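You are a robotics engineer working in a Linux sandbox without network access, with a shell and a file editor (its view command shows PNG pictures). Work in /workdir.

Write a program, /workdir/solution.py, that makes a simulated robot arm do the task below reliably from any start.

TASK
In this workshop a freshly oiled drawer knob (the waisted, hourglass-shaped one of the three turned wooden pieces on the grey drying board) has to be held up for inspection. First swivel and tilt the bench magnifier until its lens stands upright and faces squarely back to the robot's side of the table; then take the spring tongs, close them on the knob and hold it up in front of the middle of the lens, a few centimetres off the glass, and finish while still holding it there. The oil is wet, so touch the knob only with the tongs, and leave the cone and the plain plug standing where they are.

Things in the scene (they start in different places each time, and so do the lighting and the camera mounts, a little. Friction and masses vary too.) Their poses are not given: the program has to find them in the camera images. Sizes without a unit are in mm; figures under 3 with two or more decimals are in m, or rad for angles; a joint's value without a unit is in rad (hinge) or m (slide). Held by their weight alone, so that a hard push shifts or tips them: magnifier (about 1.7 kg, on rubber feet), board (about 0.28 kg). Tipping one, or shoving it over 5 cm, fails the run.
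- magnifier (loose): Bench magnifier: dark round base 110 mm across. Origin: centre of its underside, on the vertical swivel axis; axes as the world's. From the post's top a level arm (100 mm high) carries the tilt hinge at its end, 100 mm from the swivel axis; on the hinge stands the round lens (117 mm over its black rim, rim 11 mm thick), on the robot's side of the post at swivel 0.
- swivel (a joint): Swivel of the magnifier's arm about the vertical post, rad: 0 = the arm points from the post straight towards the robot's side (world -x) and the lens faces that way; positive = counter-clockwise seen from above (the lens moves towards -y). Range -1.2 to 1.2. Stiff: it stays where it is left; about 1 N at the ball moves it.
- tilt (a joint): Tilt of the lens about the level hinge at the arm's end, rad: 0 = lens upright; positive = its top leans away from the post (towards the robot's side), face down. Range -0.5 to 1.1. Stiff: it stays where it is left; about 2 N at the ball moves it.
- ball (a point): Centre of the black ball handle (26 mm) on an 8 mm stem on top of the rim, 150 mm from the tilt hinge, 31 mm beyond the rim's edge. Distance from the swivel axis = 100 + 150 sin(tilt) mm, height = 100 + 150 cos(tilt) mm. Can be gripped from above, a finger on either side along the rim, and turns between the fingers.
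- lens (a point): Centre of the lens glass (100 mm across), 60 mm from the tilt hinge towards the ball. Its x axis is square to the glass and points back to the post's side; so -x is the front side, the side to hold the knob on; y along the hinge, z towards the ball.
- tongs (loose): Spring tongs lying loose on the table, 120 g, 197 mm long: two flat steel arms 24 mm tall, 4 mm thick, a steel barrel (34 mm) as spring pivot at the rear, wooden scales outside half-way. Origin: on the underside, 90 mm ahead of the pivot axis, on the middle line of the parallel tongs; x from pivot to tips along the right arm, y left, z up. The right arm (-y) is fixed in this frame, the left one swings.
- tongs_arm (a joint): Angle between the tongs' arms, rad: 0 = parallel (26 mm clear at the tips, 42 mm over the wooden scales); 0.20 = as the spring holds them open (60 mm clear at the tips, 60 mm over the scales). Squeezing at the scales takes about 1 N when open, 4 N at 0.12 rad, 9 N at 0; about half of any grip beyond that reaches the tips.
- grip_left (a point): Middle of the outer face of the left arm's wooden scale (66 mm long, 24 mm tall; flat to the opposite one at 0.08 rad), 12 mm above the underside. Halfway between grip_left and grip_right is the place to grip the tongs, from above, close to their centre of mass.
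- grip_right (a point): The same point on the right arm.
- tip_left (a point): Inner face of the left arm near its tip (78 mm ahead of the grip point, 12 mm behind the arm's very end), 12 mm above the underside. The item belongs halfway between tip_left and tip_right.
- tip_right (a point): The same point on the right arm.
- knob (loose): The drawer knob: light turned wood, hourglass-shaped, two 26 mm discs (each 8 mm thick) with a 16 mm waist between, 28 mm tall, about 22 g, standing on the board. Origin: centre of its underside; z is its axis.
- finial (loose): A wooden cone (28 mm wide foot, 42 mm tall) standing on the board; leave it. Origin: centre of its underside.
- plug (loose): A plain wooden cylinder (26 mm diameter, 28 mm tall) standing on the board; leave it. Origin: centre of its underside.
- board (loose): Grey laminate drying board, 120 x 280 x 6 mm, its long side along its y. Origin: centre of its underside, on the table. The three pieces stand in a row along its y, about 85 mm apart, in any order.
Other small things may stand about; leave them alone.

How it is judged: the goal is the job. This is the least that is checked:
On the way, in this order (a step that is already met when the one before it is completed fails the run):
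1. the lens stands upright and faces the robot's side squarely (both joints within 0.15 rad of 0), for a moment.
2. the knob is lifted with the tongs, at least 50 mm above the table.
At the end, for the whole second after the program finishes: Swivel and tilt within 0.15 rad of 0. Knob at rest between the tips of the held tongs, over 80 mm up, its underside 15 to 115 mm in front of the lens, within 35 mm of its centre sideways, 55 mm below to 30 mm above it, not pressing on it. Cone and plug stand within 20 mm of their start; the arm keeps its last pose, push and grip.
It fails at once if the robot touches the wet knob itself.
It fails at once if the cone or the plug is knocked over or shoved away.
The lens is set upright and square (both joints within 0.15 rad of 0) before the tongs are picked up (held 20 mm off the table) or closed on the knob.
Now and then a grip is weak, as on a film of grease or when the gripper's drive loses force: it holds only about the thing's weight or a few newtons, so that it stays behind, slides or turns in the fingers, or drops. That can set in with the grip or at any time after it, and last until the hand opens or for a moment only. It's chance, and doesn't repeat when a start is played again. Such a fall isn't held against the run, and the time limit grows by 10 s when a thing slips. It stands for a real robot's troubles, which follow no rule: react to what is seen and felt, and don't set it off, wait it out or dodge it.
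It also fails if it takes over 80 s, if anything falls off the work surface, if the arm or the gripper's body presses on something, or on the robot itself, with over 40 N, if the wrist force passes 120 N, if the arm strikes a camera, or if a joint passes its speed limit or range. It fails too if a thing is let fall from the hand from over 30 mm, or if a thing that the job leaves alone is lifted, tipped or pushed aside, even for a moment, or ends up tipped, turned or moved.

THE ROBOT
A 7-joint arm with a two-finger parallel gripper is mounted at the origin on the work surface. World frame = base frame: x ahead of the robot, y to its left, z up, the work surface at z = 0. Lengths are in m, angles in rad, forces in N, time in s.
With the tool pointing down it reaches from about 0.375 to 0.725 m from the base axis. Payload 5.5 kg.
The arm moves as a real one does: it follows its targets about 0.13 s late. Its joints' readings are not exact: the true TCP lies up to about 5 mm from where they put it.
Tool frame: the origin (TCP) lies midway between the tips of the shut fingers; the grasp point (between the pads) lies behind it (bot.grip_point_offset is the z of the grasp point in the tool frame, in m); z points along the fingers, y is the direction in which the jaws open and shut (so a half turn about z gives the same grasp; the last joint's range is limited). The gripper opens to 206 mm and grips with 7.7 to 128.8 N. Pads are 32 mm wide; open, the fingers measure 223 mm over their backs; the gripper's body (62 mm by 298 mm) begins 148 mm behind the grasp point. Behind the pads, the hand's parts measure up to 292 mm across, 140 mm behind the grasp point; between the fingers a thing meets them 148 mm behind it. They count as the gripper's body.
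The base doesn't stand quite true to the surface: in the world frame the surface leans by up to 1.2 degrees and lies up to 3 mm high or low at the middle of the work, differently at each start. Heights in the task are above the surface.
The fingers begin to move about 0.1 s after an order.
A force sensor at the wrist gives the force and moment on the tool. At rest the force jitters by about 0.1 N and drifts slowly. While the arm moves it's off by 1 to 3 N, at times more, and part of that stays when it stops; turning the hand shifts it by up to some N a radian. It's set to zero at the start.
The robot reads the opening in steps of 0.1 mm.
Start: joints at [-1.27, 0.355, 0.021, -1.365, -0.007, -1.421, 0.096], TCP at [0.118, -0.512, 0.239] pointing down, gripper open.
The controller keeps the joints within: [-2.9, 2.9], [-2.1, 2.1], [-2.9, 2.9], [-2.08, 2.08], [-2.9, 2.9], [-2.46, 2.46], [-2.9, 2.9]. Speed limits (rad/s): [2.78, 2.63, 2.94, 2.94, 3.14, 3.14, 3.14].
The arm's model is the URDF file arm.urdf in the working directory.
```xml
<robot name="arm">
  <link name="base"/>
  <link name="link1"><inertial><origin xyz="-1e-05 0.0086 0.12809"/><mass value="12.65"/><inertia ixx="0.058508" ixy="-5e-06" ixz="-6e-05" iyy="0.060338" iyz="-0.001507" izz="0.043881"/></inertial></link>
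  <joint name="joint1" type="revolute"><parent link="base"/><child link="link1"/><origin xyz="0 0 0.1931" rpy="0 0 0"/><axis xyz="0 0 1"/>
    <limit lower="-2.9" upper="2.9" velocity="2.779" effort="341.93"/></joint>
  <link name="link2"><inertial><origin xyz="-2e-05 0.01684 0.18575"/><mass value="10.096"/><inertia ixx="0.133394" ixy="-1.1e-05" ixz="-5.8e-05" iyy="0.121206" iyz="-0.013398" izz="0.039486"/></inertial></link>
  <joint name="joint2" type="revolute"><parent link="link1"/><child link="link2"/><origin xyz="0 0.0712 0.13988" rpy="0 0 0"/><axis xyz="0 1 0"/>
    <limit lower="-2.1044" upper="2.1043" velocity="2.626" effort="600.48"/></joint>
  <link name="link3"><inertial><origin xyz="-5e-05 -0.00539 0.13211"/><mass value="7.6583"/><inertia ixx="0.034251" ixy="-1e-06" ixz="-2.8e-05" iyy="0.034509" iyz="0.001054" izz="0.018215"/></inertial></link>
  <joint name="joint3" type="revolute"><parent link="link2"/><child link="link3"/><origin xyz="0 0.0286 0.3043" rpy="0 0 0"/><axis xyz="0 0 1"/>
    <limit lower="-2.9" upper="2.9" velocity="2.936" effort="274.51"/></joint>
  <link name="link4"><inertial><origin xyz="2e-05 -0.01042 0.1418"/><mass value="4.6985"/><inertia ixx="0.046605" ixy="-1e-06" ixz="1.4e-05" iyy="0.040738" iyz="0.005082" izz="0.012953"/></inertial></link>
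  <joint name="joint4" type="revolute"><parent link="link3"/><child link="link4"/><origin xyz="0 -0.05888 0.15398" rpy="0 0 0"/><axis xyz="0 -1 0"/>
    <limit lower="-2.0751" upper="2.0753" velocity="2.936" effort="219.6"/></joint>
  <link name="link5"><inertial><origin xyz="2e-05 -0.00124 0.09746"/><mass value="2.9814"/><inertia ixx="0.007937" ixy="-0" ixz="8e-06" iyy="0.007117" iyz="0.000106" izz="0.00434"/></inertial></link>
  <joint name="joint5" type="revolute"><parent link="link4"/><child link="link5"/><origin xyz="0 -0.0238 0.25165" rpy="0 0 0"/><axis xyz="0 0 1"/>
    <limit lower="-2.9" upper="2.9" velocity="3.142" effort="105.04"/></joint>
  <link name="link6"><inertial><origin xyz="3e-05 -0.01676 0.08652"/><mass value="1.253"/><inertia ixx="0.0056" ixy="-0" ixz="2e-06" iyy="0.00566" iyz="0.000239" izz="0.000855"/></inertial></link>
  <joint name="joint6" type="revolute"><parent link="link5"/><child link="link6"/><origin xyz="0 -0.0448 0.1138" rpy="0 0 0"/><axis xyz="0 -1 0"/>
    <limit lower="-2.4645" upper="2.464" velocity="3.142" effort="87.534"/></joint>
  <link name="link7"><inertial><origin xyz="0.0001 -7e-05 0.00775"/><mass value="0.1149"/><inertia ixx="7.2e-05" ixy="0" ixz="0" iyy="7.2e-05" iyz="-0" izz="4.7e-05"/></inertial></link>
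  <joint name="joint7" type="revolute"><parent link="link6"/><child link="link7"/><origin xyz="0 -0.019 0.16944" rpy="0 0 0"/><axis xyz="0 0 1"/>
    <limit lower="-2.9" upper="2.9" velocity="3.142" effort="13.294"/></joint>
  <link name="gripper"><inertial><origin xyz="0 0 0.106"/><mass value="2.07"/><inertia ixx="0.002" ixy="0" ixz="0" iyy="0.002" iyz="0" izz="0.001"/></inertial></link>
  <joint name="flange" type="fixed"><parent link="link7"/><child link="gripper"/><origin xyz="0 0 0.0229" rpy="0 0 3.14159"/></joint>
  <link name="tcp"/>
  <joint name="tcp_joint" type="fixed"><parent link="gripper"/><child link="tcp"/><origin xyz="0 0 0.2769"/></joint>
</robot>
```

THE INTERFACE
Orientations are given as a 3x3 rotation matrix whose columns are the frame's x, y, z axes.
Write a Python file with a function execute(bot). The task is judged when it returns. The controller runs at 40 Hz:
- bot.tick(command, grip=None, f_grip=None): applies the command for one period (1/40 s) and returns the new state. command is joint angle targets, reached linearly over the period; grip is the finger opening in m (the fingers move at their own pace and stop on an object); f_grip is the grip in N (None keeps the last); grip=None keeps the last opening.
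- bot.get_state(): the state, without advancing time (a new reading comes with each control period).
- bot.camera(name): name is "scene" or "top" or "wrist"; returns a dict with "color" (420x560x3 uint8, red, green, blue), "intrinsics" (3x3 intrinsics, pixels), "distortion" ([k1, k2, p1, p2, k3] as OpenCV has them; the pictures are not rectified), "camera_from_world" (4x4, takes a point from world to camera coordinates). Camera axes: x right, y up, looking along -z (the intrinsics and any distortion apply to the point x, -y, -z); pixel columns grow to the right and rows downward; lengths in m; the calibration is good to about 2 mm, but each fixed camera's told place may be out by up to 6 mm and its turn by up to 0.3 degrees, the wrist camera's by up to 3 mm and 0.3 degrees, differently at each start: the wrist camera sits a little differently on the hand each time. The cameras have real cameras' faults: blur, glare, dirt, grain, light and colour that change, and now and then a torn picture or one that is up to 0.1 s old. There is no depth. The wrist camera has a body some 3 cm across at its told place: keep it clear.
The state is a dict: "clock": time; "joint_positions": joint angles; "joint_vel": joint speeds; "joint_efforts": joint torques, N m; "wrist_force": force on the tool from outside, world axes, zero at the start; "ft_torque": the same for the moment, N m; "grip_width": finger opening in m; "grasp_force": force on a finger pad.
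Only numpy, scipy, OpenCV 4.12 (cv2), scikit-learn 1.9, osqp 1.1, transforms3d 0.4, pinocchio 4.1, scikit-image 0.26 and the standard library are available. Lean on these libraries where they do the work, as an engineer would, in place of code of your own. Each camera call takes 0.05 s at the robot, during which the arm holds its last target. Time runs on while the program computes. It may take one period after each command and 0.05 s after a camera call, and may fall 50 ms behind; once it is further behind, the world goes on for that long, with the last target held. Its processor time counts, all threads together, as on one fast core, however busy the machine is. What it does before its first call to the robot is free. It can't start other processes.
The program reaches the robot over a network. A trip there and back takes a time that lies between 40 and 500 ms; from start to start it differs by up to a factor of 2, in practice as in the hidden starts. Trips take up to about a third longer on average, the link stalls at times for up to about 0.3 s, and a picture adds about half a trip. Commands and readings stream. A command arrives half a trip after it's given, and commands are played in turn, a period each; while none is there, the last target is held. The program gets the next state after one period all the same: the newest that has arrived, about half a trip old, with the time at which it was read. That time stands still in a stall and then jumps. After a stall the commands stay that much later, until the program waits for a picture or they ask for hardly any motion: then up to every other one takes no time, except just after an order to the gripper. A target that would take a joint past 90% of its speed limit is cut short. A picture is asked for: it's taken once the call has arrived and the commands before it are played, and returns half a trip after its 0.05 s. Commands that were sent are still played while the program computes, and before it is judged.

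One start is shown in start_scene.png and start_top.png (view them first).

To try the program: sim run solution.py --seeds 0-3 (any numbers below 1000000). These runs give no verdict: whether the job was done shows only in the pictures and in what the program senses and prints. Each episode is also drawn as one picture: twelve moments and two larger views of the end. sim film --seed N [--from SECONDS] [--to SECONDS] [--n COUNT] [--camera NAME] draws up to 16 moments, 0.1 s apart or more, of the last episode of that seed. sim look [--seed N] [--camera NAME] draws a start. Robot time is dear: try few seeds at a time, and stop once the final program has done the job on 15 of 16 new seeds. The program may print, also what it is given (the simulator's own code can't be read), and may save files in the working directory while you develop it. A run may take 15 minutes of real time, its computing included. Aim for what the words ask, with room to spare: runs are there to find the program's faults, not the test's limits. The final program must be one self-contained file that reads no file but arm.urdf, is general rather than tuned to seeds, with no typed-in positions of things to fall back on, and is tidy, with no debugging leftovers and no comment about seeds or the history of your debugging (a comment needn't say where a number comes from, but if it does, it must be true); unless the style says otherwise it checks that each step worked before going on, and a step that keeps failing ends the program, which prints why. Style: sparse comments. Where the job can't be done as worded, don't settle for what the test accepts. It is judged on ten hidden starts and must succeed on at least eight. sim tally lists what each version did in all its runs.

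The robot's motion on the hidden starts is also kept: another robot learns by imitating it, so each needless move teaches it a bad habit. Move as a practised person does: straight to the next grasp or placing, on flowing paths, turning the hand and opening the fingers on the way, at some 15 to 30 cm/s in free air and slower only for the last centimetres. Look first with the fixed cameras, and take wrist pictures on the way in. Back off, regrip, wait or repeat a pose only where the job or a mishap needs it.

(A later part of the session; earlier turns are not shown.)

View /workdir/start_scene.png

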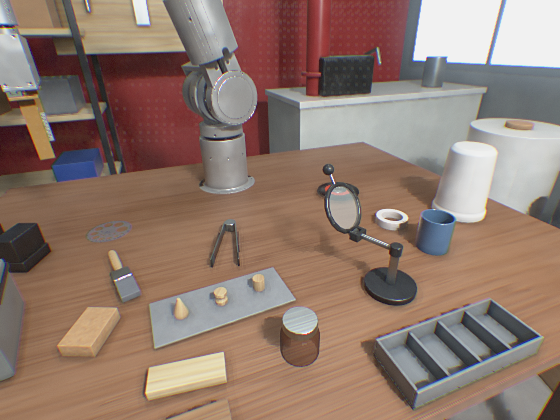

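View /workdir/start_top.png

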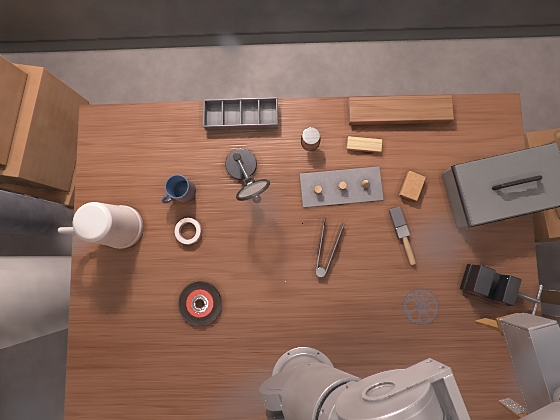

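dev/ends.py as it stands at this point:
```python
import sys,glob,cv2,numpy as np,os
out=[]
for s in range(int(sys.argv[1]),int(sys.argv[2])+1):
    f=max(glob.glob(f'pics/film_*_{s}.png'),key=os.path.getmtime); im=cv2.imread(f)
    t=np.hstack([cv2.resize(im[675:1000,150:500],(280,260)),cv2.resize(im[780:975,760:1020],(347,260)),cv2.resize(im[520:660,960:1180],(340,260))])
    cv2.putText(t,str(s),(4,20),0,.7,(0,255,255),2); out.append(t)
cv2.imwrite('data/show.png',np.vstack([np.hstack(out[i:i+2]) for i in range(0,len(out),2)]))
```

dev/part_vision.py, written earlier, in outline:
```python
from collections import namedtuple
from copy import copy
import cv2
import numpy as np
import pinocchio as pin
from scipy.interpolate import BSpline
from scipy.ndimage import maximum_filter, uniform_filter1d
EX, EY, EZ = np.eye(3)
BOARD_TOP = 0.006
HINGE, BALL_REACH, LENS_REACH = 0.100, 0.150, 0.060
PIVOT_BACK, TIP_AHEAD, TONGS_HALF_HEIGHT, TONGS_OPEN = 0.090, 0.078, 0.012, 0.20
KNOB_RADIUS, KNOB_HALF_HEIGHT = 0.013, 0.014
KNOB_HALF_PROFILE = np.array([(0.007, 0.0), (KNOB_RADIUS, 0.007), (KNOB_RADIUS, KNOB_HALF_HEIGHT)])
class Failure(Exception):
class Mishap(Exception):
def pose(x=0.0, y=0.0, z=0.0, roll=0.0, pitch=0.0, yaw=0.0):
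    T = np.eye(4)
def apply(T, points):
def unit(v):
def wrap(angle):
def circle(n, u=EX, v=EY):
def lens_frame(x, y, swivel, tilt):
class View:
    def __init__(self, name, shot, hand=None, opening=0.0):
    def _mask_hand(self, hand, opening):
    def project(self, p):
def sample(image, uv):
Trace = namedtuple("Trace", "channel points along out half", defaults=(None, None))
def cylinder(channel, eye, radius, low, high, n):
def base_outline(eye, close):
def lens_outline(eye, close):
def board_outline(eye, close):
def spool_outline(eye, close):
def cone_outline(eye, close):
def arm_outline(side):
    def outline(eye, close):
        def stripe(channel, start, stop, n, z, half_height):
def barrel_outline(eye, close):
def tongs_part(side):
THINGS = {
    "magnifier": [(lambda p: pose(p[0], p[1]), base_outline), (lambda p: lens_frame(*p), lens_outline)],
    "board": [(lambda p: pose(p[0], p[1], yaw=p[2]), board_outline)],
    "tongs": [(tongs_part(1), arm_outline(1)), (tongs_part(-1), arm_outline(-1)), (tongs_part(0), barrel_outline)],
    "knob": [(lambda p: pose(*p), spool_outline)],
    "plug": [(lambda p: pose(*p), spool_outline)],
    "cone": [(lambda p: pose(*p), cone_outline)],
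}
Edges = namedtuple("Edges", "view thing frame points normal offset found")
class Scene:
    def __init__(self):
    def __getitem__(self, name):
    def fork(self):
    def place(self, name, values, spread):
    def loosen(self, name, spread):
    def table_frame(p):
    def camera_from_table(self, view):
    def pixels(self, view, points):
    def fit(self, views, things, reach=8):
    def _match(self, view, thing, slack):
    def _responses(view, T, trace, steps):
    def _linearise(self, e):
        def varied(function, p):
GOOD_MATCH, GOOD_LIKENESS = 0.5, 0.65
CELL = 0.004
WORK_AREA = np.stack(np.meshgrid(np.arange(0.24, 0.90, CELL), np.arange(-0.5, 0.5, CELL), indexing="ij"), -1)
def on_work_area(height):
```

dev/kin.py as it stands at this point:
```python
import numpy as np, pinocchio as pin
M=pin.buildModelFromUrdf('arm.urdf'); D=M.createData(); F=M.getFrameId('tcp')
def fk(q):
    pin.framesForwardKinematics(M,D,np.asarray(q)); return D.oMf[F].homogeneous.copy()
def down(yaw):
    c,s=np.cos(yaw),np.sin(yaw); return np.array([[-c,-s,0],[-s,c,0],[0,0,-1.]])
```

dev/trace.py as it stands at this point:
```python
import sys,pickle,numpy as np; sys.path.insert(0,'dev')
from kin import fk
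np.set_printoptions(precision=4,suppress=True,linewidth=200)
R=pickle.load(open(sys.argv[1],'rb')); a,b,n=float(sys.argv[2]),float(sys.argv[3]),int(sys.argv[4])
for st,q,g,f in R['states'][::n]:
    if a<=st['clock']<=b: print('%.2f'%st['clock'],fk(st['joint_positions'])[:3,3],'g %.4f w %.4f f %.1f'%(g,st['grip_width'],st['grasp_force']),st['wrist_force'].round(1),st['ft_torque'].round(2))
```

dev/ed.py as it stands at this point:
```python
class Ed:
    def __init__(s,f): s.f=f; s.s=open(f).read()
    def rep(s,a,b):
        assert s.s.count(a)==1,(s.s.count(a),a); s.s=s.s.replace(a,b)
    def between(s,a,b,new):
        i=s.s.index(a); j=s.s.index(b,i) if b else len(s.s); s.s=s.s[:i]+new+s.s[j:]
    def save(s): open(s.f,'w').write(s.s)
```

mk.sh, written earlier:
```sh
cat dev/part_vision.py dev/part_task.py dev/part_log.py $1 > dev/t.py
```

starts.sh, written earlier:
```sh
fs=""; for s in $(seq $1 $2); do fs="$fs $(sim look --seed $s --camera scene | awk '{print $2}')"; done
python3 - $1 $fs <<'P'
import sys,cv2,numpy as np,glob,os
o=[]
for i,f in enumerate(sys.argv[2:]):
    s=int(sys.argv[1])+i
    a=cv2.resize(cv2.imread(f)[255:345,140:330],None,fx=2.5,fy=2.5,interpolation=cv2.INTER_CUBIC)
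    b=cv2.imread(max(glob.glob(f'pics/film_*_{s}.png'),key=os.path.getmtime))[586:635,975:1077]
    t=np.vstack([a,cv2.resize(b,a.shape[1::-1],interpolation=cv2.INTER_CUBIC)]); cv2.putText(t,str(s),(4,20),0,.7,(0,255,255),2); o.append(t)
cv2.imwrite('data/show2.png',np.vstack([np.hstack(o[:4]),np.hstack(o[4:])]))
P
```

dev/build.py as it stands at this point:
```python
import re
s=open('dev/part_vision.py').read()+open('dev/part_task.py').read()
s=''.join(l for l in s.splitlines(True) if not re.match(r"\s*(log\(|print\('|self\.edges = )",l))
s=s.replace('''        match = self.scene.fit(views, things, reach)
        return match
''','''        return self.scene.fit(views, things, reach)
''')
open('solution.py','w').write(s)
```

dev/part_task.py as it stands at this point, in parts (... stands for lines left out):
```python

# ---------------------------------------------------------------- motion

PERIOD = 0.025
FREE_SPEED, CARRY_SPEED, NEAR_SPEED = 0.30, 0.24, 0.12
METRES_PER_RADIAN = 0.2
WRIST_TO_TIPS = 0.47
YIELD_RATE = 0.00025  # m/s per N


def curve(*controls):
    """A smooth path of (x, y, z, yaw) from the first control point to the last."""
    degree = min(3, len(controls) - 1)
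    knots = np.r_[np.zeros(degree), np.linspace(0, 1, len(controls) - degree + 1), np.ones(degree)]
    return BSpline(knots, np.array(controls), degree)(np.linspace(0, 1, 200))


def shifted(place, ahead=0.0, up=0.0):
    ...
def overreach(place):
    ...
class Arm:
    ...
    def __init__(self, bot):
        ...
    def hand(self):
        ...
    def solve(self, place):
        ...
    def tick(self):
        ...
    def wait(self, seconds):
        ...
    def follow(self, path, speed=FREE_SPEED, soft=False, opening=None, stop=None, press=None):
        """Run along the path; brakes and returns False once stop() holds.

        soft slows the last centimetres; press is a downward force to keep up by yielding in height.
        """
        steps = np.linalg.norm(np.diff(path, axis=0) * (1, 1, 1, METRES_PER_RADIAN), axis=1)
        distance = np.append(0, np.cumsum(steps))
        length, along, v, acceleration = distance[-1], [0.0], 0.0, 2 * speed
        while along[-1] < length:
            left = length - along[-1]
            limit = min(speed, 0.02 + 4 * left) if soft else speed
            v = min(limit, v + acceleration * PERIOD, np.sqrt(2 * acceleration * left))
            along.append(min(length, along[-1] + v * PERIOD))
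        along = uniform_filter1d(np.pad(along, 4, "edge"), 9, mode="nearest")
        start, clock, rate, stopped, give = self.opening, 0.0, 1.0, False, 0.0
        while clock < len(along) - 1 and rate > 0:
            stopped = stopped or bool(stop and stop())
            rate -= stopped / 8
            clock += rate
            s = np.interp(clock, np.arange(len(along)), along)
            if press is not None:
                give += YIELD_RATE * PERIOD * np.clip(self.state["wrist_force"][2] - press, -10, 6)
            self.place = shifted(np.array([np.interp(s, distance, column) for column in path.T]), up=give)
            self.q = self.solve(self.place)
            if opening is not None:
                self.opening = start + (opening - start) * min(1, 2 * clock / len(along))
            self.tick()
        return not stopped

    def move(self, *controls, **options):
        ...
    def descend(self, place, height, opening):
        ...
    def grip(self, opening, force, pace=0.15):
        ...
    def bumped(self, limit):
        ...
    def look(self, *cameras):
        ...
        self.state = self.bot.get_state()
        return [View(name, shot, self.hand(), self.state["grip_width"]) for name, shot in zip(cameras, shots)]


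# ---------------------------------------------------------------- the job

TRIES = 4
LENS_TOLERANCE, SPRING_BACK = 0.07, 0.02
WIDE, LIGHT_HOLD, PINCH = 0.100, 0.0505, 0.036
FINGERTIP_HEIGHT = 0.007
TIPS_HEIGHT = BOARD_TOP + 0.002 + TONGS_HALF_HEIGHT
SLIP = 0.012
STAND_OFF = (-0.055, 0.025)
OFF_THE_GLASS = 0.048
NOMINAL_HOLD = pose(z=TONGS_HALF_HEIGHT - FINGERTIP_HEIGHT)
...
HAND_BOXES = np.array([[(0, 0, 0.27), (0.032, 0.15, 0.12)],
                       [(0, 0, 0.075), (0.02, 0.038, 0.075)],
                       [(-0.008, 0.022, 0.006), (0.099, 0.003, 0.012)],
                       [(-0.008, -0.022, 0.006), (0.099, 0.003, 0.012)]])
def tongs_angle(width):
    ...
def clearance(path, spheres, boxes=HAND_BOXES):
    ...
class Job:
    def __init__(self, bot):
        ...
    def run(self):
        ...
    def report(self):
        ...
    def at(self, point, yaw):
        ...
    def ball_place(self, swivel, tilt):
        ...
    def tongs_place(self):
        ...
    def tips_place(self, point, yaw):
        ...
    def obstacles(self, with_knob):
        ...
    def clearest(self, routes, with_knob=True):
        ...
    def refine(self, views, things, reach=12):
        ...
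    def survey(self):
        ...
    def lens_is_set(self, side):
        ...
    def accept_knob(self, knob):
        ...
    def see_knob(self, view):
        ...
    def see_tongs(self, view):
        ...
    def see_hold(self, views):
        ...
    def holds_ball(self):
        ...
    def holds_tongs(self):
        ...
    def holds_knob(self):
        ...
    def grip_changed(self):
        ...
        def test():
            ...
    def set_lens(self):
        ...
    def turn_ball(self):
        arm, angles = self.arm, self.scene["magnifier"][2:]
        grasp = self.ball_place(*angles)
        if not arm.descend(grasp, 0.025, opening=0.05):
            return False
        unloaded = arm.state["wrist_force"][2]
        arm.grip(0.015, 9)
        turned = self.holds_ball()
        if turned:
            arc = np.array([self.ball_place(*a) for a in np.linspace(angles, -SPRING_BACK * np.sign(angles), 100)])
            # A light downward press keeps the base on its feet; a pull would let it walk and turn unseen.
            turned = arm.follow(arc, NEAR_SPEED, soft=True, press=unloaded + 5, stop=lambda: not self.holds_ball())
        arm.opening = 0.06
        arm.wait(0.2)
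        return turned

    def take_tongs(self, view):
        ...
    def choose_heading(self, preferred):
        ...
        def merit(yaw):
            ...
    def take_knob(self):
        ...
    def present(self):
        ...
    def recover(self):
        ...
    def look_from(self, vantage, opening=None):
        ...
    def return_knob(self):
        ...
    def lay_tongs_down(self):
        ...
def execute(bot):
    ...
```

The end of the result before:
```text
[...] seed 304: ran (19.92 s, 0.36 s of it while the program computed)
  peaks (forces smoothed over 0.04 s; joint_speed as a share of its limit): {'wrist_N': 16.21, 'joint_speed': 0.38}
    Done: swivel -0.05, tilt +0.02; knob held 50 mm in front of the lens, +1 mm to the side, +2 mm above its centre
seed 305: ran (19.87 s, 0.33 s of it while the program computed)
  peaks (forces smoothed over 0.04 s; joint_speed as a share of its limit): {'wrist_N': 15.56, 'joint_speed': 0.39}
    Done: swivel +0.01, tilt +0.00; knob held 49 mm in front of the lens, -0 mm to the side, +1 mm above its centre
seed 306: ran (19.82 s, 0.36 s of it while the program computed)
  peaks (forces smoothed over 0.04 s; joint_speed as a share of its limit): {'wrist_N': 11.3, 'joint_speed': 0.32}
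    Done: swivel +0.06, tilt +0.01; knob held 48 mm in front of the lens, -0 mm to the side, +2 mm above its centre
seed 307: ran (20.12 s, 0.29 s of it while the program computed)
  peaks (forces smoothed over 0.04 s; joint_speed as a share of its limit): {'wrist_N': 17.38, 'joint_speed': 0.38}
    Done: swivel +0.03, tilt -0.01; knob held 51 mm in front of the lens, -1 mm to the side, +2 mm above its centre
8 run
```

```bash
cd /workdir; sim film --seed 302 --from 4 --to 20 --n 16; cp pics/$(ls -t pics | head -1) data/f302.png; python3 dev/ends.py 300 307; bash dev/starts.sh 300 307; sim tally | tail -8
```

View /workdir/data/f302.png

View /workdir/data/show.png

View /workdir/data/show2.png

```text
picture: /workdir/pics/part_2_302.png
version 11, dev/t_10.py: 1 runs, on seeds 10; peak wrist force 15 N, highest fall 107 mm, largest shift of a thing to be left alone 0 mm
version 12, dev/t_13.py: 1 runs, on seeds 13; peak wrist force 18 N, highest fall 0 mm, largest shift of a thing to be left alone 0 mm
version 13, dev/t_14.py: 1 runs, on seeds 14; peak wrist force 18 N, highest fall 0 mm, largest shift of a thing to be left alone 0 mm
version 14, dev/t_15.py: 1 runs, on seeds 15; peak wrist force 17 N, highest fall 1 mm, largest shift of a thing to be left alone 0 mm
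version 15, dev/t.py: 1 runs, on seeds 16; peak wrist force 13 N, highest fall 2 mm, largest shift of a thing to be left alone 0 mm
version 16, solution.py: 8 runs, on seeds 100-107; peak wrist force 18 N, highest fall 0 mm, largest shift of a thing to be left alone 0 mm
version 17, dev/cap2.py: 25 runs, on seeds 103,200-223; peak wrist force 0 N, highest fall 0 mm, largest shift of a thing to be left alone 0 mm
version 18, solution.py as it stands: 8 runs, on seeds 300-307; peak wrist force 17 N, highest fall 0 mm, largest shift of a thing to be left alone 0 mm
```

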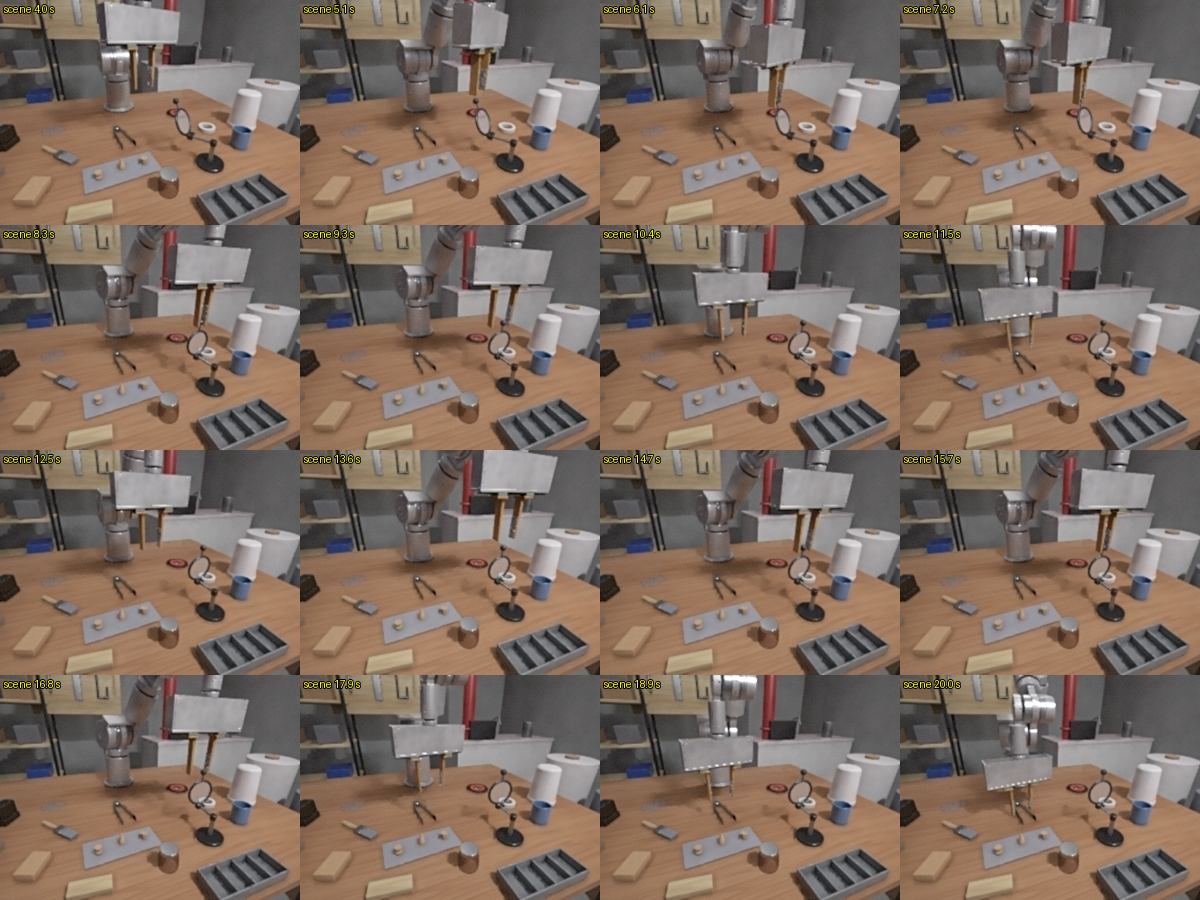

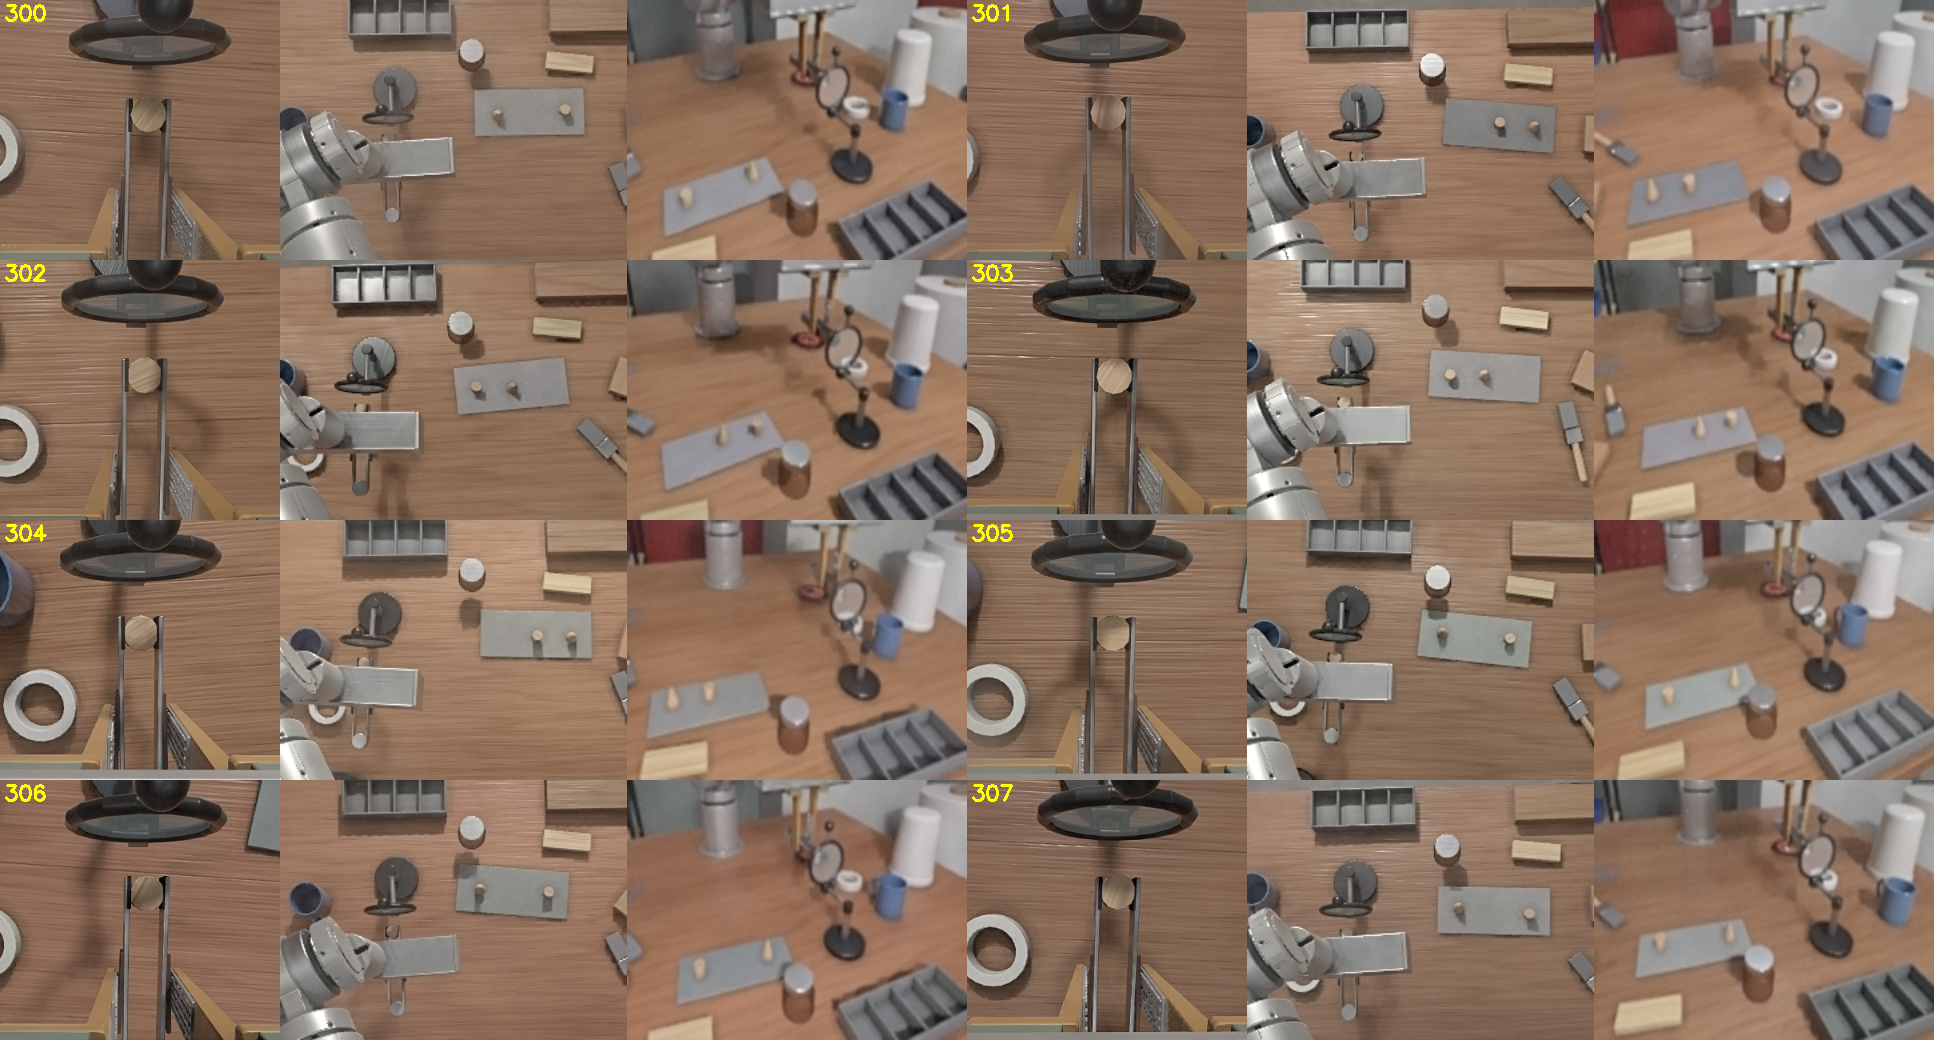

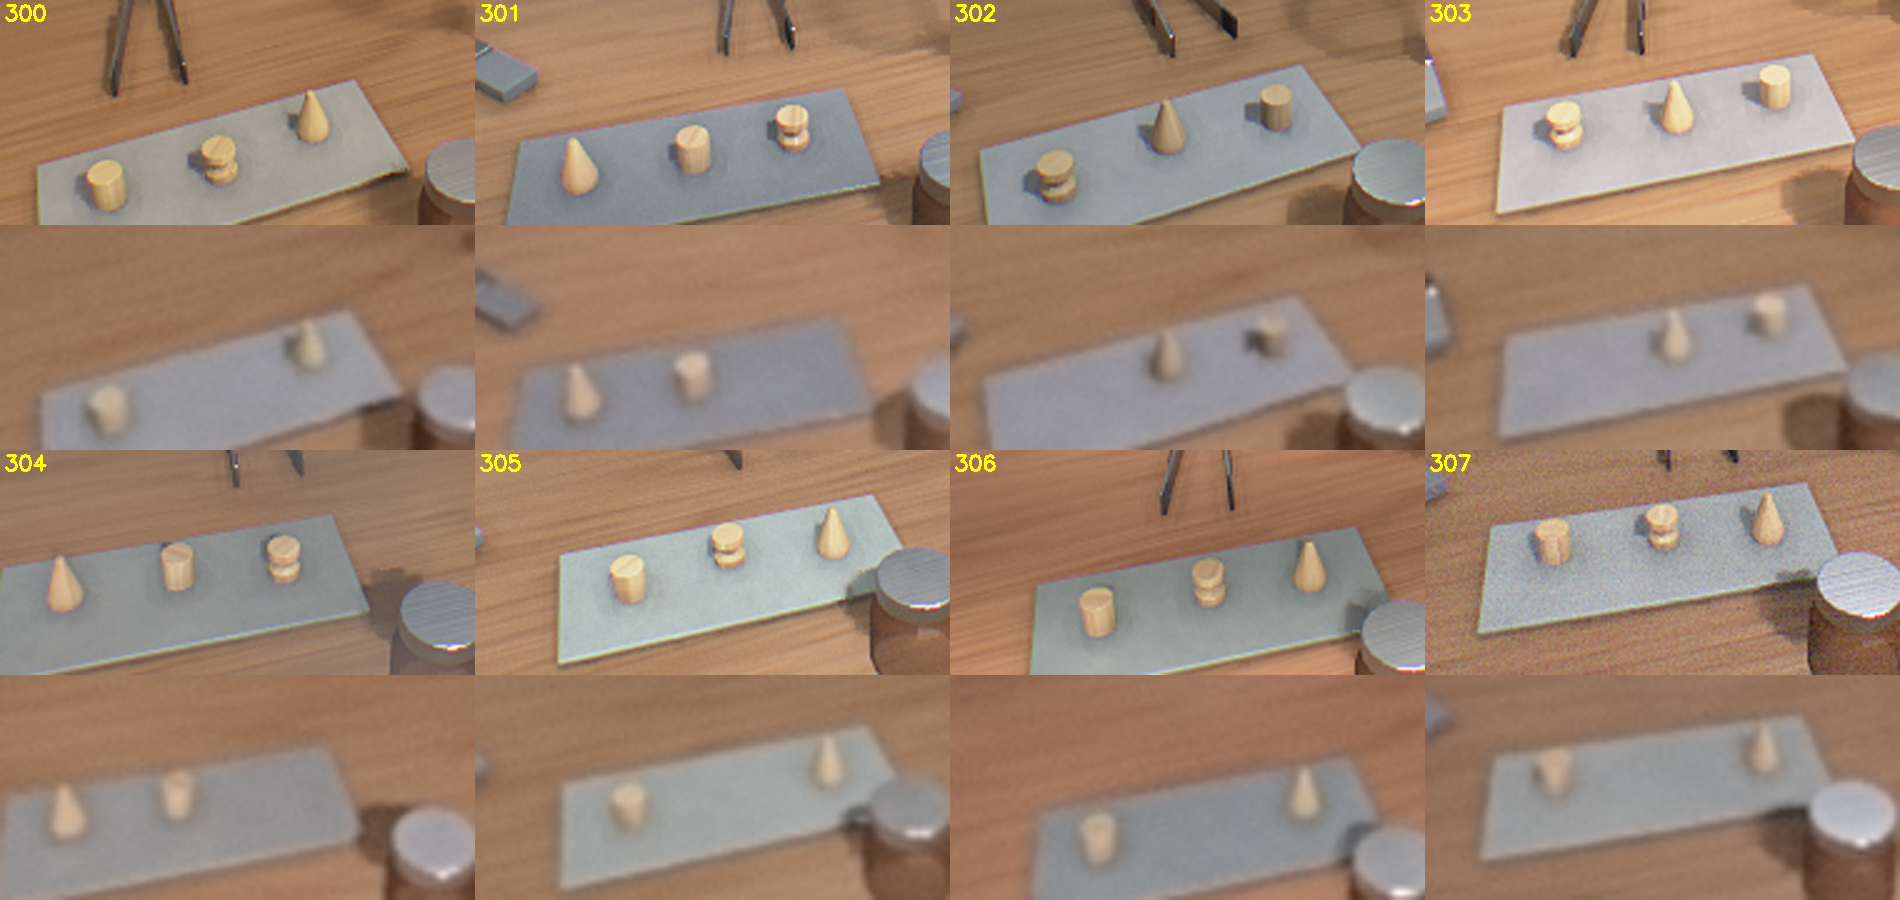

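```bash
cd /workdir; sh dev/mk.sh; sim run dev/t.py --seeds 302-302 | cut -c1-170 | grep -e magnifier -e data/ -e "held 0 "; cat > dev/off7.py <<'E'
import sys,pickle,glob; sys.path.insert(0,'dev')
from part_vision import *
from kin import fk
np.set_printoptions(precision=3,suppress=True,linewidth=200)
V=lambda c:View(c['name'],c,*c['args'])
for f in sorted(glob.glob('data/r_*')):
    R=pickle.load(open(f,'rb')); S=R['shots']; sc=Scene(); vs=[V(c) for c in S[:2]]
    search_magnifier(sc,vs);search_board(sc,vs);sc.fit(vs,['magnifier','board'],4)
    c=S[2]; w=V(c); sc.fit([w],['magnifier','board'],12); to_arm=sc.to_arm.copy(); m0=sc['magnifier']
    im=cv2.undistort(c['color'],c['intrinsics'],c['distortion']).astype(np.float32)
    yel=(im[...,0]+im[...,1])/2-im[...,2]; yel/=im[...,1]+20
    T=w.told@w.hand; g=c['state']['grip_width']; off=[]
    ys=np.arange(-.004,.0121,.0002)
    for s in (-1,1):
        P=np.array([[(.016,s*(g/2+y),z) for y in ys] for z in np.linspace(-.05,-.015,10)])
        pr=sample(yel,w.project(apply(T,P))).mean(0); d=np.gradient(cv2.GaussianBlur(pr[None],(0,0),2)[0]); off.append(ys[d.argmax()]*1e3)
    v=V([c for c in S[2:] if c['name']=='scene'][0]); x,y=sc['magnifier'][:2]
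    sc.place('magnifier',(x,y,*search_lens(sc,[v],x,y)[1]),(.002,.002,.1,.1)); sc.fit([v],['magnifier','board'],4)
    held=[(st,q) for st,q,gg,ff in R['states'] if .02<st['grip_width']<.03 and st['grasp_force']>5 and st['clock']<9.5]
    p=apply(np.linalg.inv(to_arm),fk(held[-1][0]['joint_positions'])[:3,3]); pc=apply(np.linalg.inv(to_arm),fk(held[-1][1])[:3,3])
    b=apply(lens_frame(*sc['magnifier']),.15*EZ)
    print(f[7:13],'fingers',np.array(off),'mid %.1f'%((off[0]-off[1])/2),'swivel %.3f'%sc['magnifier'][2],'hand-ball y %.1f'%((p-b)[1]*1e3),'cmd-hand y %.1f'%((pc-p)[1]*1e3),'base',(sc['magnifier']-m0)[:2]*1e3)
E
python3 dev/off7.py
```

```text
    0.71 survey {'magnifier': 0.88, 'board': 1.0, 'tongs': 0.81} magnifier[0.7334 0.228  0.6262 0.4745] tongs[ 0.435  -0.0635  0.012   0.      0.      0.164   0.2008] 
    4.88 refine {'magnifier': 0.77, 'board': 1.0} magnifier[0.7329 0.2275 0.6252 0.4808] 
    11.18 refine {'magnifier': 0.9, 'board': 1.0} magnifier[ 0.7314  0.2314  0.0828 -0.0468] 
    13.62 refine {'magnifier': 0.65, 'board': 1.0} magnifier[ 0.7312  0.232   0.0885 -0.0471] 
    18.61 refine {'magnifier': 0.9, 'board': 1.0} magnifier[ 0.73    0.2295 -0.0297 -0.0072] 
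    22.52 held 0 [-0.0031 -0.     -0.001 ] {'tongs': 0.8} tongs[ 0.5334 -0.2091  0.0451 -0.0035  0.0155  0.0984  0.0994] 
    27.50 held 0 [-0.0012  0.     -0.0004] {'tongs': 0.72} tongs[ 0.5023  0.234   0.1611 -0.0011  0.0066 -0.0261 -0.0004] 
    data/r_015950.pkl
001912 fingers [2.8 1.2] mid 0.8 swivel 0.031 hand-ball y 2.7 cmd-hand y 2.3 base [-0.303  1.03 ]
002605 fingers [2.4 2.2] mid 0.1 swivel 0.004 hand-ball y -0.3 cmd-hand y 0.7 base [0.163 0.116]
003159 fingers [2.2 0.4] mid 0.9 swivel 0.042 hand-ball y 1.5 cmd-hand y 3.5 base [0.036 0.12 ]
006487 fingers [4.2 0.6] mid 1.8 swivel 0.021 hand-ball y -0.6 cmd-hand y 3.7 base [0.199 0.029]
010246 fingers [ 4.8 -1.8] mid 3.3 swivel -0.003 hand-ball y -2.2 cmd-hand y 4.1 base [0.105 0.071]
010726 fingers [2.4 1. ] mid 0.7 swivel -0.008 hand-ball y 0.3 cmd-hand y 0.4 base [-0.01  0.44]
015950 fingers [ 2.2 -0.4] mid 1.3 swivel 0.088 hand-ball y 6.0 cmd-hand y 1.1 base [-1.42   3.177]
016363 fingers [2.6 0.4] mid 1.1 swivel 0.016 hand-ball y 1.1 cmd-hand y 0.8 base [0.241 0.07 ]
016633 fingers [3.8 1. ] mid 1.4 swivel 0.028 hand-ball y -1.0 cmd-hand y 4.0 base [0.213 0.044]
016842 fingers [4. 4.] mid 0.0 swivel 0.029 hand-ball y -1.2 cmd-hand y 4.3 base [0.19 0.05]
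021638 fingers [3.6 1.8] mid 0.9 swivel 0.016 hand-ball y -0.0 cmd-hand y 2.0 base [0.081 0.164]
022001 fingers [1.8 0.8] mid 0.5 swivel 0.014 hand-ball y -1.4 cmd-hand y 4.0 base [0.2   0.096]
024804 fingers [ 5.  -1.6] mid 3.3 swivel -0.023 hand-ball y -3.7 cmd-hand y 3.2 base [0.228 0.001]
026259 fingers [2.2 3.4] mid -0.6 swivel 0.345 hand-ball y -4.7 cmd-hand y 33.9 base [ 0.109 -0.021]
029067 fingers [2.4 3.4] mid -0.5 swivel 0.039 hand-ball y 1.5 cmd-hand y 2.4 base [0.482 0.515]
033059 fingers [ 5.2 -0.6] mid 2.9 swivel 0.021 hand-ball y -0.8 cmd-hand y 3.4 base [0.16 0.09]
033895 fingers [1.  0.8] mid 0.1 swivel 0.049 hand-ball y 2.4 cmd-hand y 4.1 base [0.056 0.079]
039353 fingers [ 3.4 -0.4] mid 1.9 swivel 0.015 hand-ball y 0.7 cmd-hand y 3.4 base [0.154 0.055]
```

```bash
cd /workdir; python3 dev/trace.py data/r_015950.pkl 5.9 8.9 3 | cut -c1-110; echo; python3 dev/trace.py data/r_015950.pkl 14.8 16.4 3 | cut -c1-110; echo; python3 dev/trace.py data/r_001912.pkl 5.8 8.6 5 | cut -c1-110
```

```text
5.92 [0.5923 0.1238 0.2215] g 0.0360 w 0.0500 f 0.0 [-0.   0.1 -0.3] [ 0.01 -0.03 -0.  ]
6.00 [0.5924 0.1239 0.2208] g 0.0255 w 0.0500 f 0.0 [-0.1  0.  -0.3] [ 0.01 -0.    0.  ]
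6.07 [0.5924 0.1238 0.2207] g 0.0150 w 0.0491 f 0.0 [-0.4  0.2 -0.2] [ 0.02  0.01 -0.  ]
6.15 [0.5927 0.1237 0.2208] g 0.0150 w 0.0408 f 0.0 [-0.1 -0.1  0.1] [-0.   -0.01  0.  ]
6.22 [0.5927 0.1237 0.2209] g 0.0150 w 0.0307 f 0.0 [-0.  0.  0.] [ 0.02 -0.    0.  ]
6.30 [0.5927 0.1237 0.2209] g 0.0150 w 0.0252 f 9.0 [-0.7  0.2  0.4] [0.05 0.15 0.02]
6.37 [0.5926 0.1237 0.2208] g 0.0150 w 0.0252 f 9.0 [-0.1  0.4  0.8] [ 0.09 -0.02  0.02]
6.45 [0.5925 0.1236 0.2207] g 0.0150 w 0.0252 f 9.0 [0.3 0.3 1.1] [ 0.08 -0.12  0.02]
6.52 [0.5925 0.1236 0.2207] g 0.0150 w 0.0252 f 9.0 [0.5 0.4 1.1] [ 0.09 -0.14  0.01]
6.60 [0.5924 0.1236 0.2207] g 0.0150 w 0.0252 f 9.0 [0.4 0.3 1.2] [ 0.08 -0.14  0.01]
6.67 [0.5925 0.1236 0.2207] g 0.0150 w 0.0252 f 9.0 [0.4 0.5 1.3] [ 0.1  -0.13  0.08]
6.75 [0.5925 0.1236 0.2207] g 0.0150 w 0.0252 f 9.0 [0.1 0.9 1.2] [ 0.16 -0.06  0.19]
6.83 [0.5923 0.1242 0.2207] g 0.0150 w 0.0252 f 9.0 [-2.8 -2.7  5.3] [-0.74  0.82  0.13]
6.88 [0.5923 0.1262 0.2211] g 0.0150 w 0.0252 f 9.0 [-4.6 -4.4  5.9] [-1.12  1.24  0.06]
6.97 [0.5928 0.1313 0.2233] g 0.0150 w 0.0252 f 9.0 [-0.3 -0.2 -4.4] [-0.2   0.02  0.07]
7.05 [0.5934 0.1366 0.2257] g 0.0150 w 0.0252 f 9.0 [ 0.2 -0.1 -4.7] [0.02 0.12 0.12]
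7.12 [0.5938 0.1423 0.2277] g 0.0150 w 0.0252 f 9.0 [-0.9 -0.4 -4.6] [-0.03  0.18  0.09]
7.20 [0.5944 0.1484 0.2291] g 0.0150 w 0.0252 f 9.0 [-1.  -0.7 -3.7] [-0.15  0.2   0.05]
7.27 [0.5952 0.1538 0.2302] g 0.0150 w 0.0252 f 9.0 [-0.9 -0.1 -3.4] [-0.2   0.23  0.04]
7.34 [0.5963 0.1599 0.2312] g 0.0150 w 0.0252 f 9.0 [-1.5 -0.3 -4.1] [-0.2   0.27  0.02]
7.41 [0.5975 0.1652 0.2321] g 0.0150 w 0.0252 f 9.0 [-1.4 -0.8 -4.3] [-0.19  0.29  0.04]
7.49 [0.5993 0.1717 0.2331] g 0.0150 w 0.0252 f 9.0 [-1.4 -1.1 -4. ] [-0.29  0.33  0.05]
7.58 [0.6014 0.178  0.2342] g 0.0150 w 0.0252 f 9.0 [-1.9 -0.8 -2.5] [-0.41  0.38  0.05]
7.65 [0.6037 0.1835 0.235 ] g 0.0150 w 0.0252 f 9.0 [-1.  -2.  -0.7] [-0.55  0.47  0.02]
7.72 [0.6062 0.1888 0.2359] g 0.0150 w 0.0252 f 9.0 [-1.9 -2.1  0.4] [-0.58  0.55  0.  ]
7.80 [0.6091 0.1938 0.2366] g 0.0150 w 0.0252 f 9.0 [-2.4 -1.7  1. ] [-0.58  0.56  0.02]
7.88 [0.6122 0.1987 0.2372] g 0.0150 w 0.0252 f 9.0 [-2.6 -2.1  1.9] [-0.57  0.59  0.02]
7.95 [0.6154 0.2035 0.2378] g 0.0150 w 0.0252 f 9.0 [-2.  -1.   1.7] [-0.57  0.59  0.01]
8.03 [0.6189 0.2079 0.2382] g 0.0150 w 0.0252 f 9.0 [-1.8 -1.4  1.2] [-0.56  0.57  0.02]
8.09 [0.6221 0.2116 0.2384] g 0.0150 w 0.0252 f 9.0 [-1.6 -1.5  1. ] [-0.55  0.56  0.01]
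8.18 [0.6259 0.2156 0.2386] g 0.0150 w 0.0252 f 9.0 [-2.4 -2.   1.6] [-0.56  0.53 -0.01]
8.25 [0.6289 0.2184 0.2386] g 0.0150 w 0.0252 f 9.0 [-1.9 -1.5  2.6] [-0.56  0.52 -0.01]
8.32 [0.6309 0.2203 0.2385] g 0.0150 w 0.0252 f 9.0 [-1.5 -1.6  4.6] [-0.51  0.5   0.02]
8.40 [0.632  0.2217 0.2382] g 0.0150 w 0.0252 f 9.0 [-1.6 -1.5  9.8] [-0.52  0.47  0.  ]
8.46 [0.6331 0.2227 0.2381] g 0.0600 w 0.0252 f 9.0 [-1.2 -1.5 10.4] [-0.55  0.41 -0.01]
8.54 [0.6339 0.2236 0.238 ] g 0.0600 w 0.0252 f 9.0 [-1.3 -1.6 10.4] [-0.58  0.39 -0.02]
8.62 [0.6341 0.2238 0.238 ] g 0.0610 w 0.0252 f 9.0 [-1.3 -1.6 10.1] [-0.54  0.38 -0.01]
8.69 [0.6341 0.2238 0.2379] g 0.0639 w 0.0323 f 0.0 [ 0.1 -0.   0.2] [-0.  0.  0.]
8.77 [0.6338 0.2238 0.2375] g 0.0668 w 0.0489 f 0.0 [-0.1  0.1 -0.1] [ 0.03 -0.   -0.  ]
8.85 [0.633  0.2239 0.2368] g 0.0698 w 0.0583 f 0.0 [-0.3  0.  -0.4] [0.   0.02 0.  ]

14.82 [0.6328 0.2229 0.238 ] g 0.0150 w 0.0491 f 0.0 [-0.1 -0.1 -0.3] [ 0.01  0.   -0.  ]
14.90 [0.6329 0.2229 0.238 ] g 0.0150 w 0.0416 f 0.0 [-0.2  0.1 -0.1] [ 0.01 -0.    0.  ]
14.97 [0.6331 0.223  0.2381] g 0.0150 w 0.0318 f 0.0 [-0.1 -0.  -0. ] [ 0.01 -0.01 -0.  ]
15.04 [0.6331 0.2231 0.2381] g 0.0150 w 0.0252 f 9.0 [-0.5  0.9 -0.3] [0.21 0.07 0.  ]
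15.12 [0.6331 0.223  0.2381] g 0.0150 w 0.0252 f 9.0 [-0.3  0.9  0.6] [ 0.23  0.04 -0.  ]
15.20 [0.633 0.223 0.238] g 0.0150 w 0.0252 f 9.0 [-0.2  1.1  1.5] [ 0.28 -0.01  0.  ]
15.27 [0.633 0.223 0.238] g 0.0150 w 0.0252 f 9.0 [-0.   1.   1.4] [ 0.29 -0.05  0.  ]
15.35 [0.633 0.223 0.238] g 0.0150 w 0.0252 f 9.0 [-0.2  1.1  2.2] [ 0.3  -0.02  0.01]
15.41 [0.6329 0.223  0.2379] g 0.0150 w 0.0252 f 9.0 [-0.   1.1  2.7] [ 0.33 -0.05  0.04]
15.50 [0.6326 0.223  0.2379] g 0.0150 w 0.0252 f 9.0 [1.1 0.4 2.5] [ 0.14 -0.33  0.14]
15.57 [0.6316 0.2237 0.2377] g 0.0150 w 0.0252 f 9.0 [2.2 0.  0.4] [ 0.07 -0.52  0.18]
15.64 [0.6301 0.2248 0.2375] g 0.0150 w 0.0252 f 9.0 [ 2.  -0.3  0.8] [ 0.   -0.54  0.1 ]
15.72 [0.6277 0.2268 0.2375] g 0.0150 w 0.0252 f 9.0 [ 2.2 -0.4 -0.1] [-0.2  -0.52  0.05]
15.80 [0.6256 0.2288 0.2375] g 0.0150 w 0.0252 f 9.0 [ 1.7 -0.9 -0.5] [-0.37 -0.52 -0.01]
15.87 [0.6241 0.2304 0.2375] g 0.0150 w 0.0252 f 9.0 [ 1.3 -1.3 -0.7] [-0.49 -0.51 -0.05]
15.94 [0.6231 0.2317 0.2375] g 0.0600 w 0.0252 f 9.0 [ 1.6 -1.7 -0.7] [-0.56 -0.49 -0.09]
16.02 [0.6226 0.2325 0.2375] g 0.0600 w 0.0252 f 9.0 [ 1.5 -1.8 -0.1] [-0.61 -0.45 -0.1 ]
16.10 [0.6224 0.2328 0.2374] g 0.0600 w 0.0252 f 9.0 [ 0.9 -2.   1.5] [-0.66 -0.33 -0.08]
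16.18 [0.6225 0.2329 0.2373] g 0.0629 w 0.0294 f 0.4 [ 0.4 -0.4  0. ] [-0.15 -0.19  0.01]
16.25 [0.6225 0.2329 0.2373] g 0.0659 w 0.0449 f 0.0 [-0.  -0.1 -0.1] [ 0.03 -0.01  0.  ]
16.32 [0.6225 0.2329 0.2372] g 0.0688 w 0.0567 f 0.0 [ 0.  -0.2 -0. ] [-0.01 -0.02 -0.  ]
16.40 [0.6222 0.2331 0.2371] g 0.0717 w 0.0610 f 0.0 [ 0.1 -0.  -0.5] [ 0.04 -0.03 -0.  ]

5.88 [0.5938 0.0678 0.2058] g 0.0150 w 0.0330 f 0.0 [ 0.1  0.1 -0.2] [-0.01 -0.01 -0.01]
5.98 [0.5938 0.0678 0.2058] g 0.0150 w 0.0252 f 9.0 [-0.7  0.2  0.5] [0.01 0.24 0.01]
6.12 [0.5936 0.0678 0.2057] g 0.0150 w 0.0252 f 9.0 [0.5 0.3 0.8] [ 0.04 -0.12  0.01]
6.25 [0.5935 0.0677 0.2056] g 0.0150 w 0.0252 f 9.0 [0.9 0.2 1. ] [ 0.02 -0.2   0.01]
6.38 [0.5934 0.0677 0.2055] g 0.0150 w 0.0252 f 9.0 [0.5 0.4 1.1] [ 0.08 -0.14  0.13]
6.50 [0.5933 0.0689 0.2056] g 0.0150 w 0.0252 f 9.0 [-5.1 -5.8  7.8] [-1.59  1.58  0.11]
6.62 [0.591  0.0733 0.2057] g 0.0150 w 0.0252 f 9.0 [-8.5 -9.3 13. ] [-2.66  2.56 -0.04]
6.75 [0.5876 0.0813 0.2065] g 0.0150 w 0.0252 f 9.0 [-10.   -8.1  12.9] [-2.49  2.83  0.03]
6.87 [0.587 0.091 0.21 ] g 0.0150 w 0.0252 f 9.0 [-8.  -7.  10.6] [-2.02  2.31 -0.01]
6.99 [0.5886 0.1024 0.2153] g 0.0150 w 0.0252 f 9.0 [-2.  -1.5 -1.1] [-0.52  0.35  0.  ]
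7.11 [0.5901 0.1129 0.2195] g 0.0150 w 0.0252 f 9.0 [-0.3 -0.3 -4. ] [-0.12  0.05  0.03]
7.24 [0.5915 0.1238 0.2224] g 0.0150 w 0.0252 f 9.0 [-1.2 -1.4 -1.7] [-0.45  0.37  0.03]
7.38 [0.5935 0.1341 0.2249] g 0.0150 w 0.0252 f 9.0 [-3.  -2.3  3.3] [-0.72  0.92  0.02]
7.49 [0.5963 0.1433 0.2271] g 0.0150 w 0.0252 f 9.0 [-3.9 -2.7  6.3] [-0.78  1.15  0.01]
7.62 [0.6006 0.1536 0.2293] g 0.0150 w 0.0252 f 9.0 [-4.5 -1.8  7.3] [-0.73  1.19  0.01]
7.73 [0.6047 0.1617 0.231 ] g 0.0150 w 0.0252 f 9.0 [-3.8 -1.8  7.6] [-0.68  1.15  0.01]
7.87 [0.6104 0.1711 0.2327] g 0.0150 w 0.0252 f 9.0 [-3.8 -1.4  7.7] [-0.58  1.03  0.01]
8.00 [0.6169 0.1798 0.2339] g 0.0150 w 0.0252 f 9.0 [-2.7 -1.   7.2] [-0.53  0.91  0.01]
8.12 [0.6236 0.1871 0.2348] g 0.0150 w 0.0252 f 9.0 [-2.1 -1.2  6.7] [-0.51  0.79 -0.  ]
8.24 [0.6295 0.1926 0.2352] g 0.0150 w 0.0252 f 9.0 [-2.  -0.9  7. ] [-0.46  0.69  0.01]
8.37 [0.634  0.1964 0.2353] g 0.0150 w 0.0252 f 9.0 [-2.1 -1.4  8.1] [-0.46  0.64 -0.01]
8.49 [0.6366 0.1981 0.2353] g 0.0600 w 0.0252 f 9.0 [-1.7 -1.   7.5] [-0.38  0.6   0.02]
```

```bash
cd /workdir; python3 - <<'E'
import sys; sys.path.insert(0,'dev')
from ed import Ed
e=Ed('dev/part_task.py')
e.rep('YIELD_RATE = 0.00025  # m/s per N\n','YIELD = ((-8, -3, 0, 6), (-0.007, -0.001, 0, 0.001))  # excess of force, N, and the upward speed it calls for\n')
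e.rep('give += YIELD_RATE * PERIOD * np.clip(self.state["wrist_force"][2] - press, -10, 6)','give += PERIOD * np.interp(self.state["wrist_force"][2] - press, *YIELD)')
e.between('            arc = np.array([self.ball_place','            turned = arm.follow(arc','''            # A pull on the ball while swivelling would let the base walk and turn unseen,
            # so the tilt leads the swivel and the hand presses lightly down throughout.
            end = -SPRING_BACK * np.sign(angles)
            arc = np.array([self.ball_place(*a) for a in curve(angles, (angles[0], end[1]), end)])
''')
e.rep('LENS_TOLERANCE, SPRING_BACK = 0.07, 0.02','LENS_TOLERANCE, SPRING_BACK = 0.08, 0.02')
e.rep('"""A smooth path of (x, y, z, yaw) from the first control point to the last."""','"""A smooth path from the first control point to the last."""')
e.save()
E
cat > dev/lens.py <<'E'
def _stop(self, view): raise Failure('lens only')
Job.take_tongs = _stop
E
sh dev/mk.sh dev/lens.py; mkdir -p data/old; mv data/r_* data/old/; for s in 302 6 14 304 306; do sim run dev/t.py --seeds $s-$s | grep -e "refine" -e peaks | cut -c1-150; done; python3 - <<'E'
import pickle,glob,numpy as np
for f in sorted(glob.glob('data/r_*')):
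    R=pickle.load(open(f,'rb'))
    print(f[7:13],np.round([st['wrist_force'][2] for st,q,g,ff in R['states'] if .02<st['grip_width']<.03 and st['grasp_force']>5][::3]).astype(int))
E
```

```text
  peaks (forces smoothed over 0.04 s; joint_speed as a share of its limit): {'wrist_N': 13.27, 'joint_speed': 0.37}
    4.86 refine {'magnifier': 0.75, 'board': 1.0} magnifier[0.733  0.2275 0.6251 0.4791] 
    11.18 refine {'magnifier': 0.92, 'board': 1.0} magnifier[ 0.7334  0.2276  0.0082 -0.0135] 
  peaks (forces smoothed over 0.04 s; joint_speed as a share of its limit): {'wrist_N': 12.83, 'joint_speed': 0.36}
    4.81 refine {'magnifier': 0.73, 'board': 1.0} magnifier[0.7222 0.1978 0.5577 0.7954] 
    11.33 refine {'magnifier': 0.92, 'board': 0.96} magnifier[0.7224 0.198  0.02   0.0171] 
  peaks (forces smoothed over 0.04 s; joint_speed as a share of its limit): {'wrist_N': 16.4, 'joint_speed': 0.35}
    4.58 refine {'magnifier': 0.84, 'board': 0.79} magnifier[0.734  0.2024 0.7527 0.6613] 
    11.39 refine {'magnifier': 0.98, 'board': 0.98} magnifier[0.7343 0.2025 0.0223 0.0083] 
  peaks (forces smoothed over 0.04 s; joint_speed as a share of its limit): {'wrist_N': 15.77, 'joint_speed': 0.38}
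    4.62 refine {'magnifier': 0.86, 'board': 1.0} magnifier[0.7263 0.2423 0.6543 0.4864] 
    11.07 refine {'magnifier': 0.93, 'board': 0.98} magnifier[ 0.7264  0.2424 -0.0458  0.0185] 
  peaks (forces smoothed over 0.04 s; joint_speed as a share of its limit): {'wrist_N': 10.89, 'joint_speed': 0.32}
    4.38 refine {'magnifier': 0.87, 'board': 0.95} magnifier[0.7043 0.1929 0.7473 0.7923] 
    10.92 refine {'magnifier': 0.96, 'board': 0.94} magnifier[ 0.7044  0.1926  0.0015 -0.0016] 
001912 [ 0  1  1  1  2  8 15 10  4  4  5  5  6  8  8  9  9 10 10  9  9  9  8  8
  8  8  7  7  7  6  6  6  6  6  6  6  6  6  5]
002605 [ 0  1  1  1  2  4  9  6  4  2  3  3  5  5  7  8  9  8  8  8 10  9  9  9
  9  8  9  8  8  8  8  7  7  7  6  6]
015950 [ 0  1  1  1  1  2 -3 -5 -4 -4 -2  8 10 12 13 12 11 10  9  8  7  7  6  6
  5  5  6  6  6  6  6  6  6]
037543 [ 0  0  0  2  5  8  5 -2 -4 -3  2  6  8  8  8  7  7  6  6  5  5  5  5  6
  6  5  6  6  6  6  5  5  6  6  6  6  5  5  5]
039321 [ 0  0  0  0  1 11 14 12 11 10  9  9  9  9  9  9 12  9  9  5  6  7  8  7
  6  6  7  7  6  6  7  7  6  6  6  6]
```

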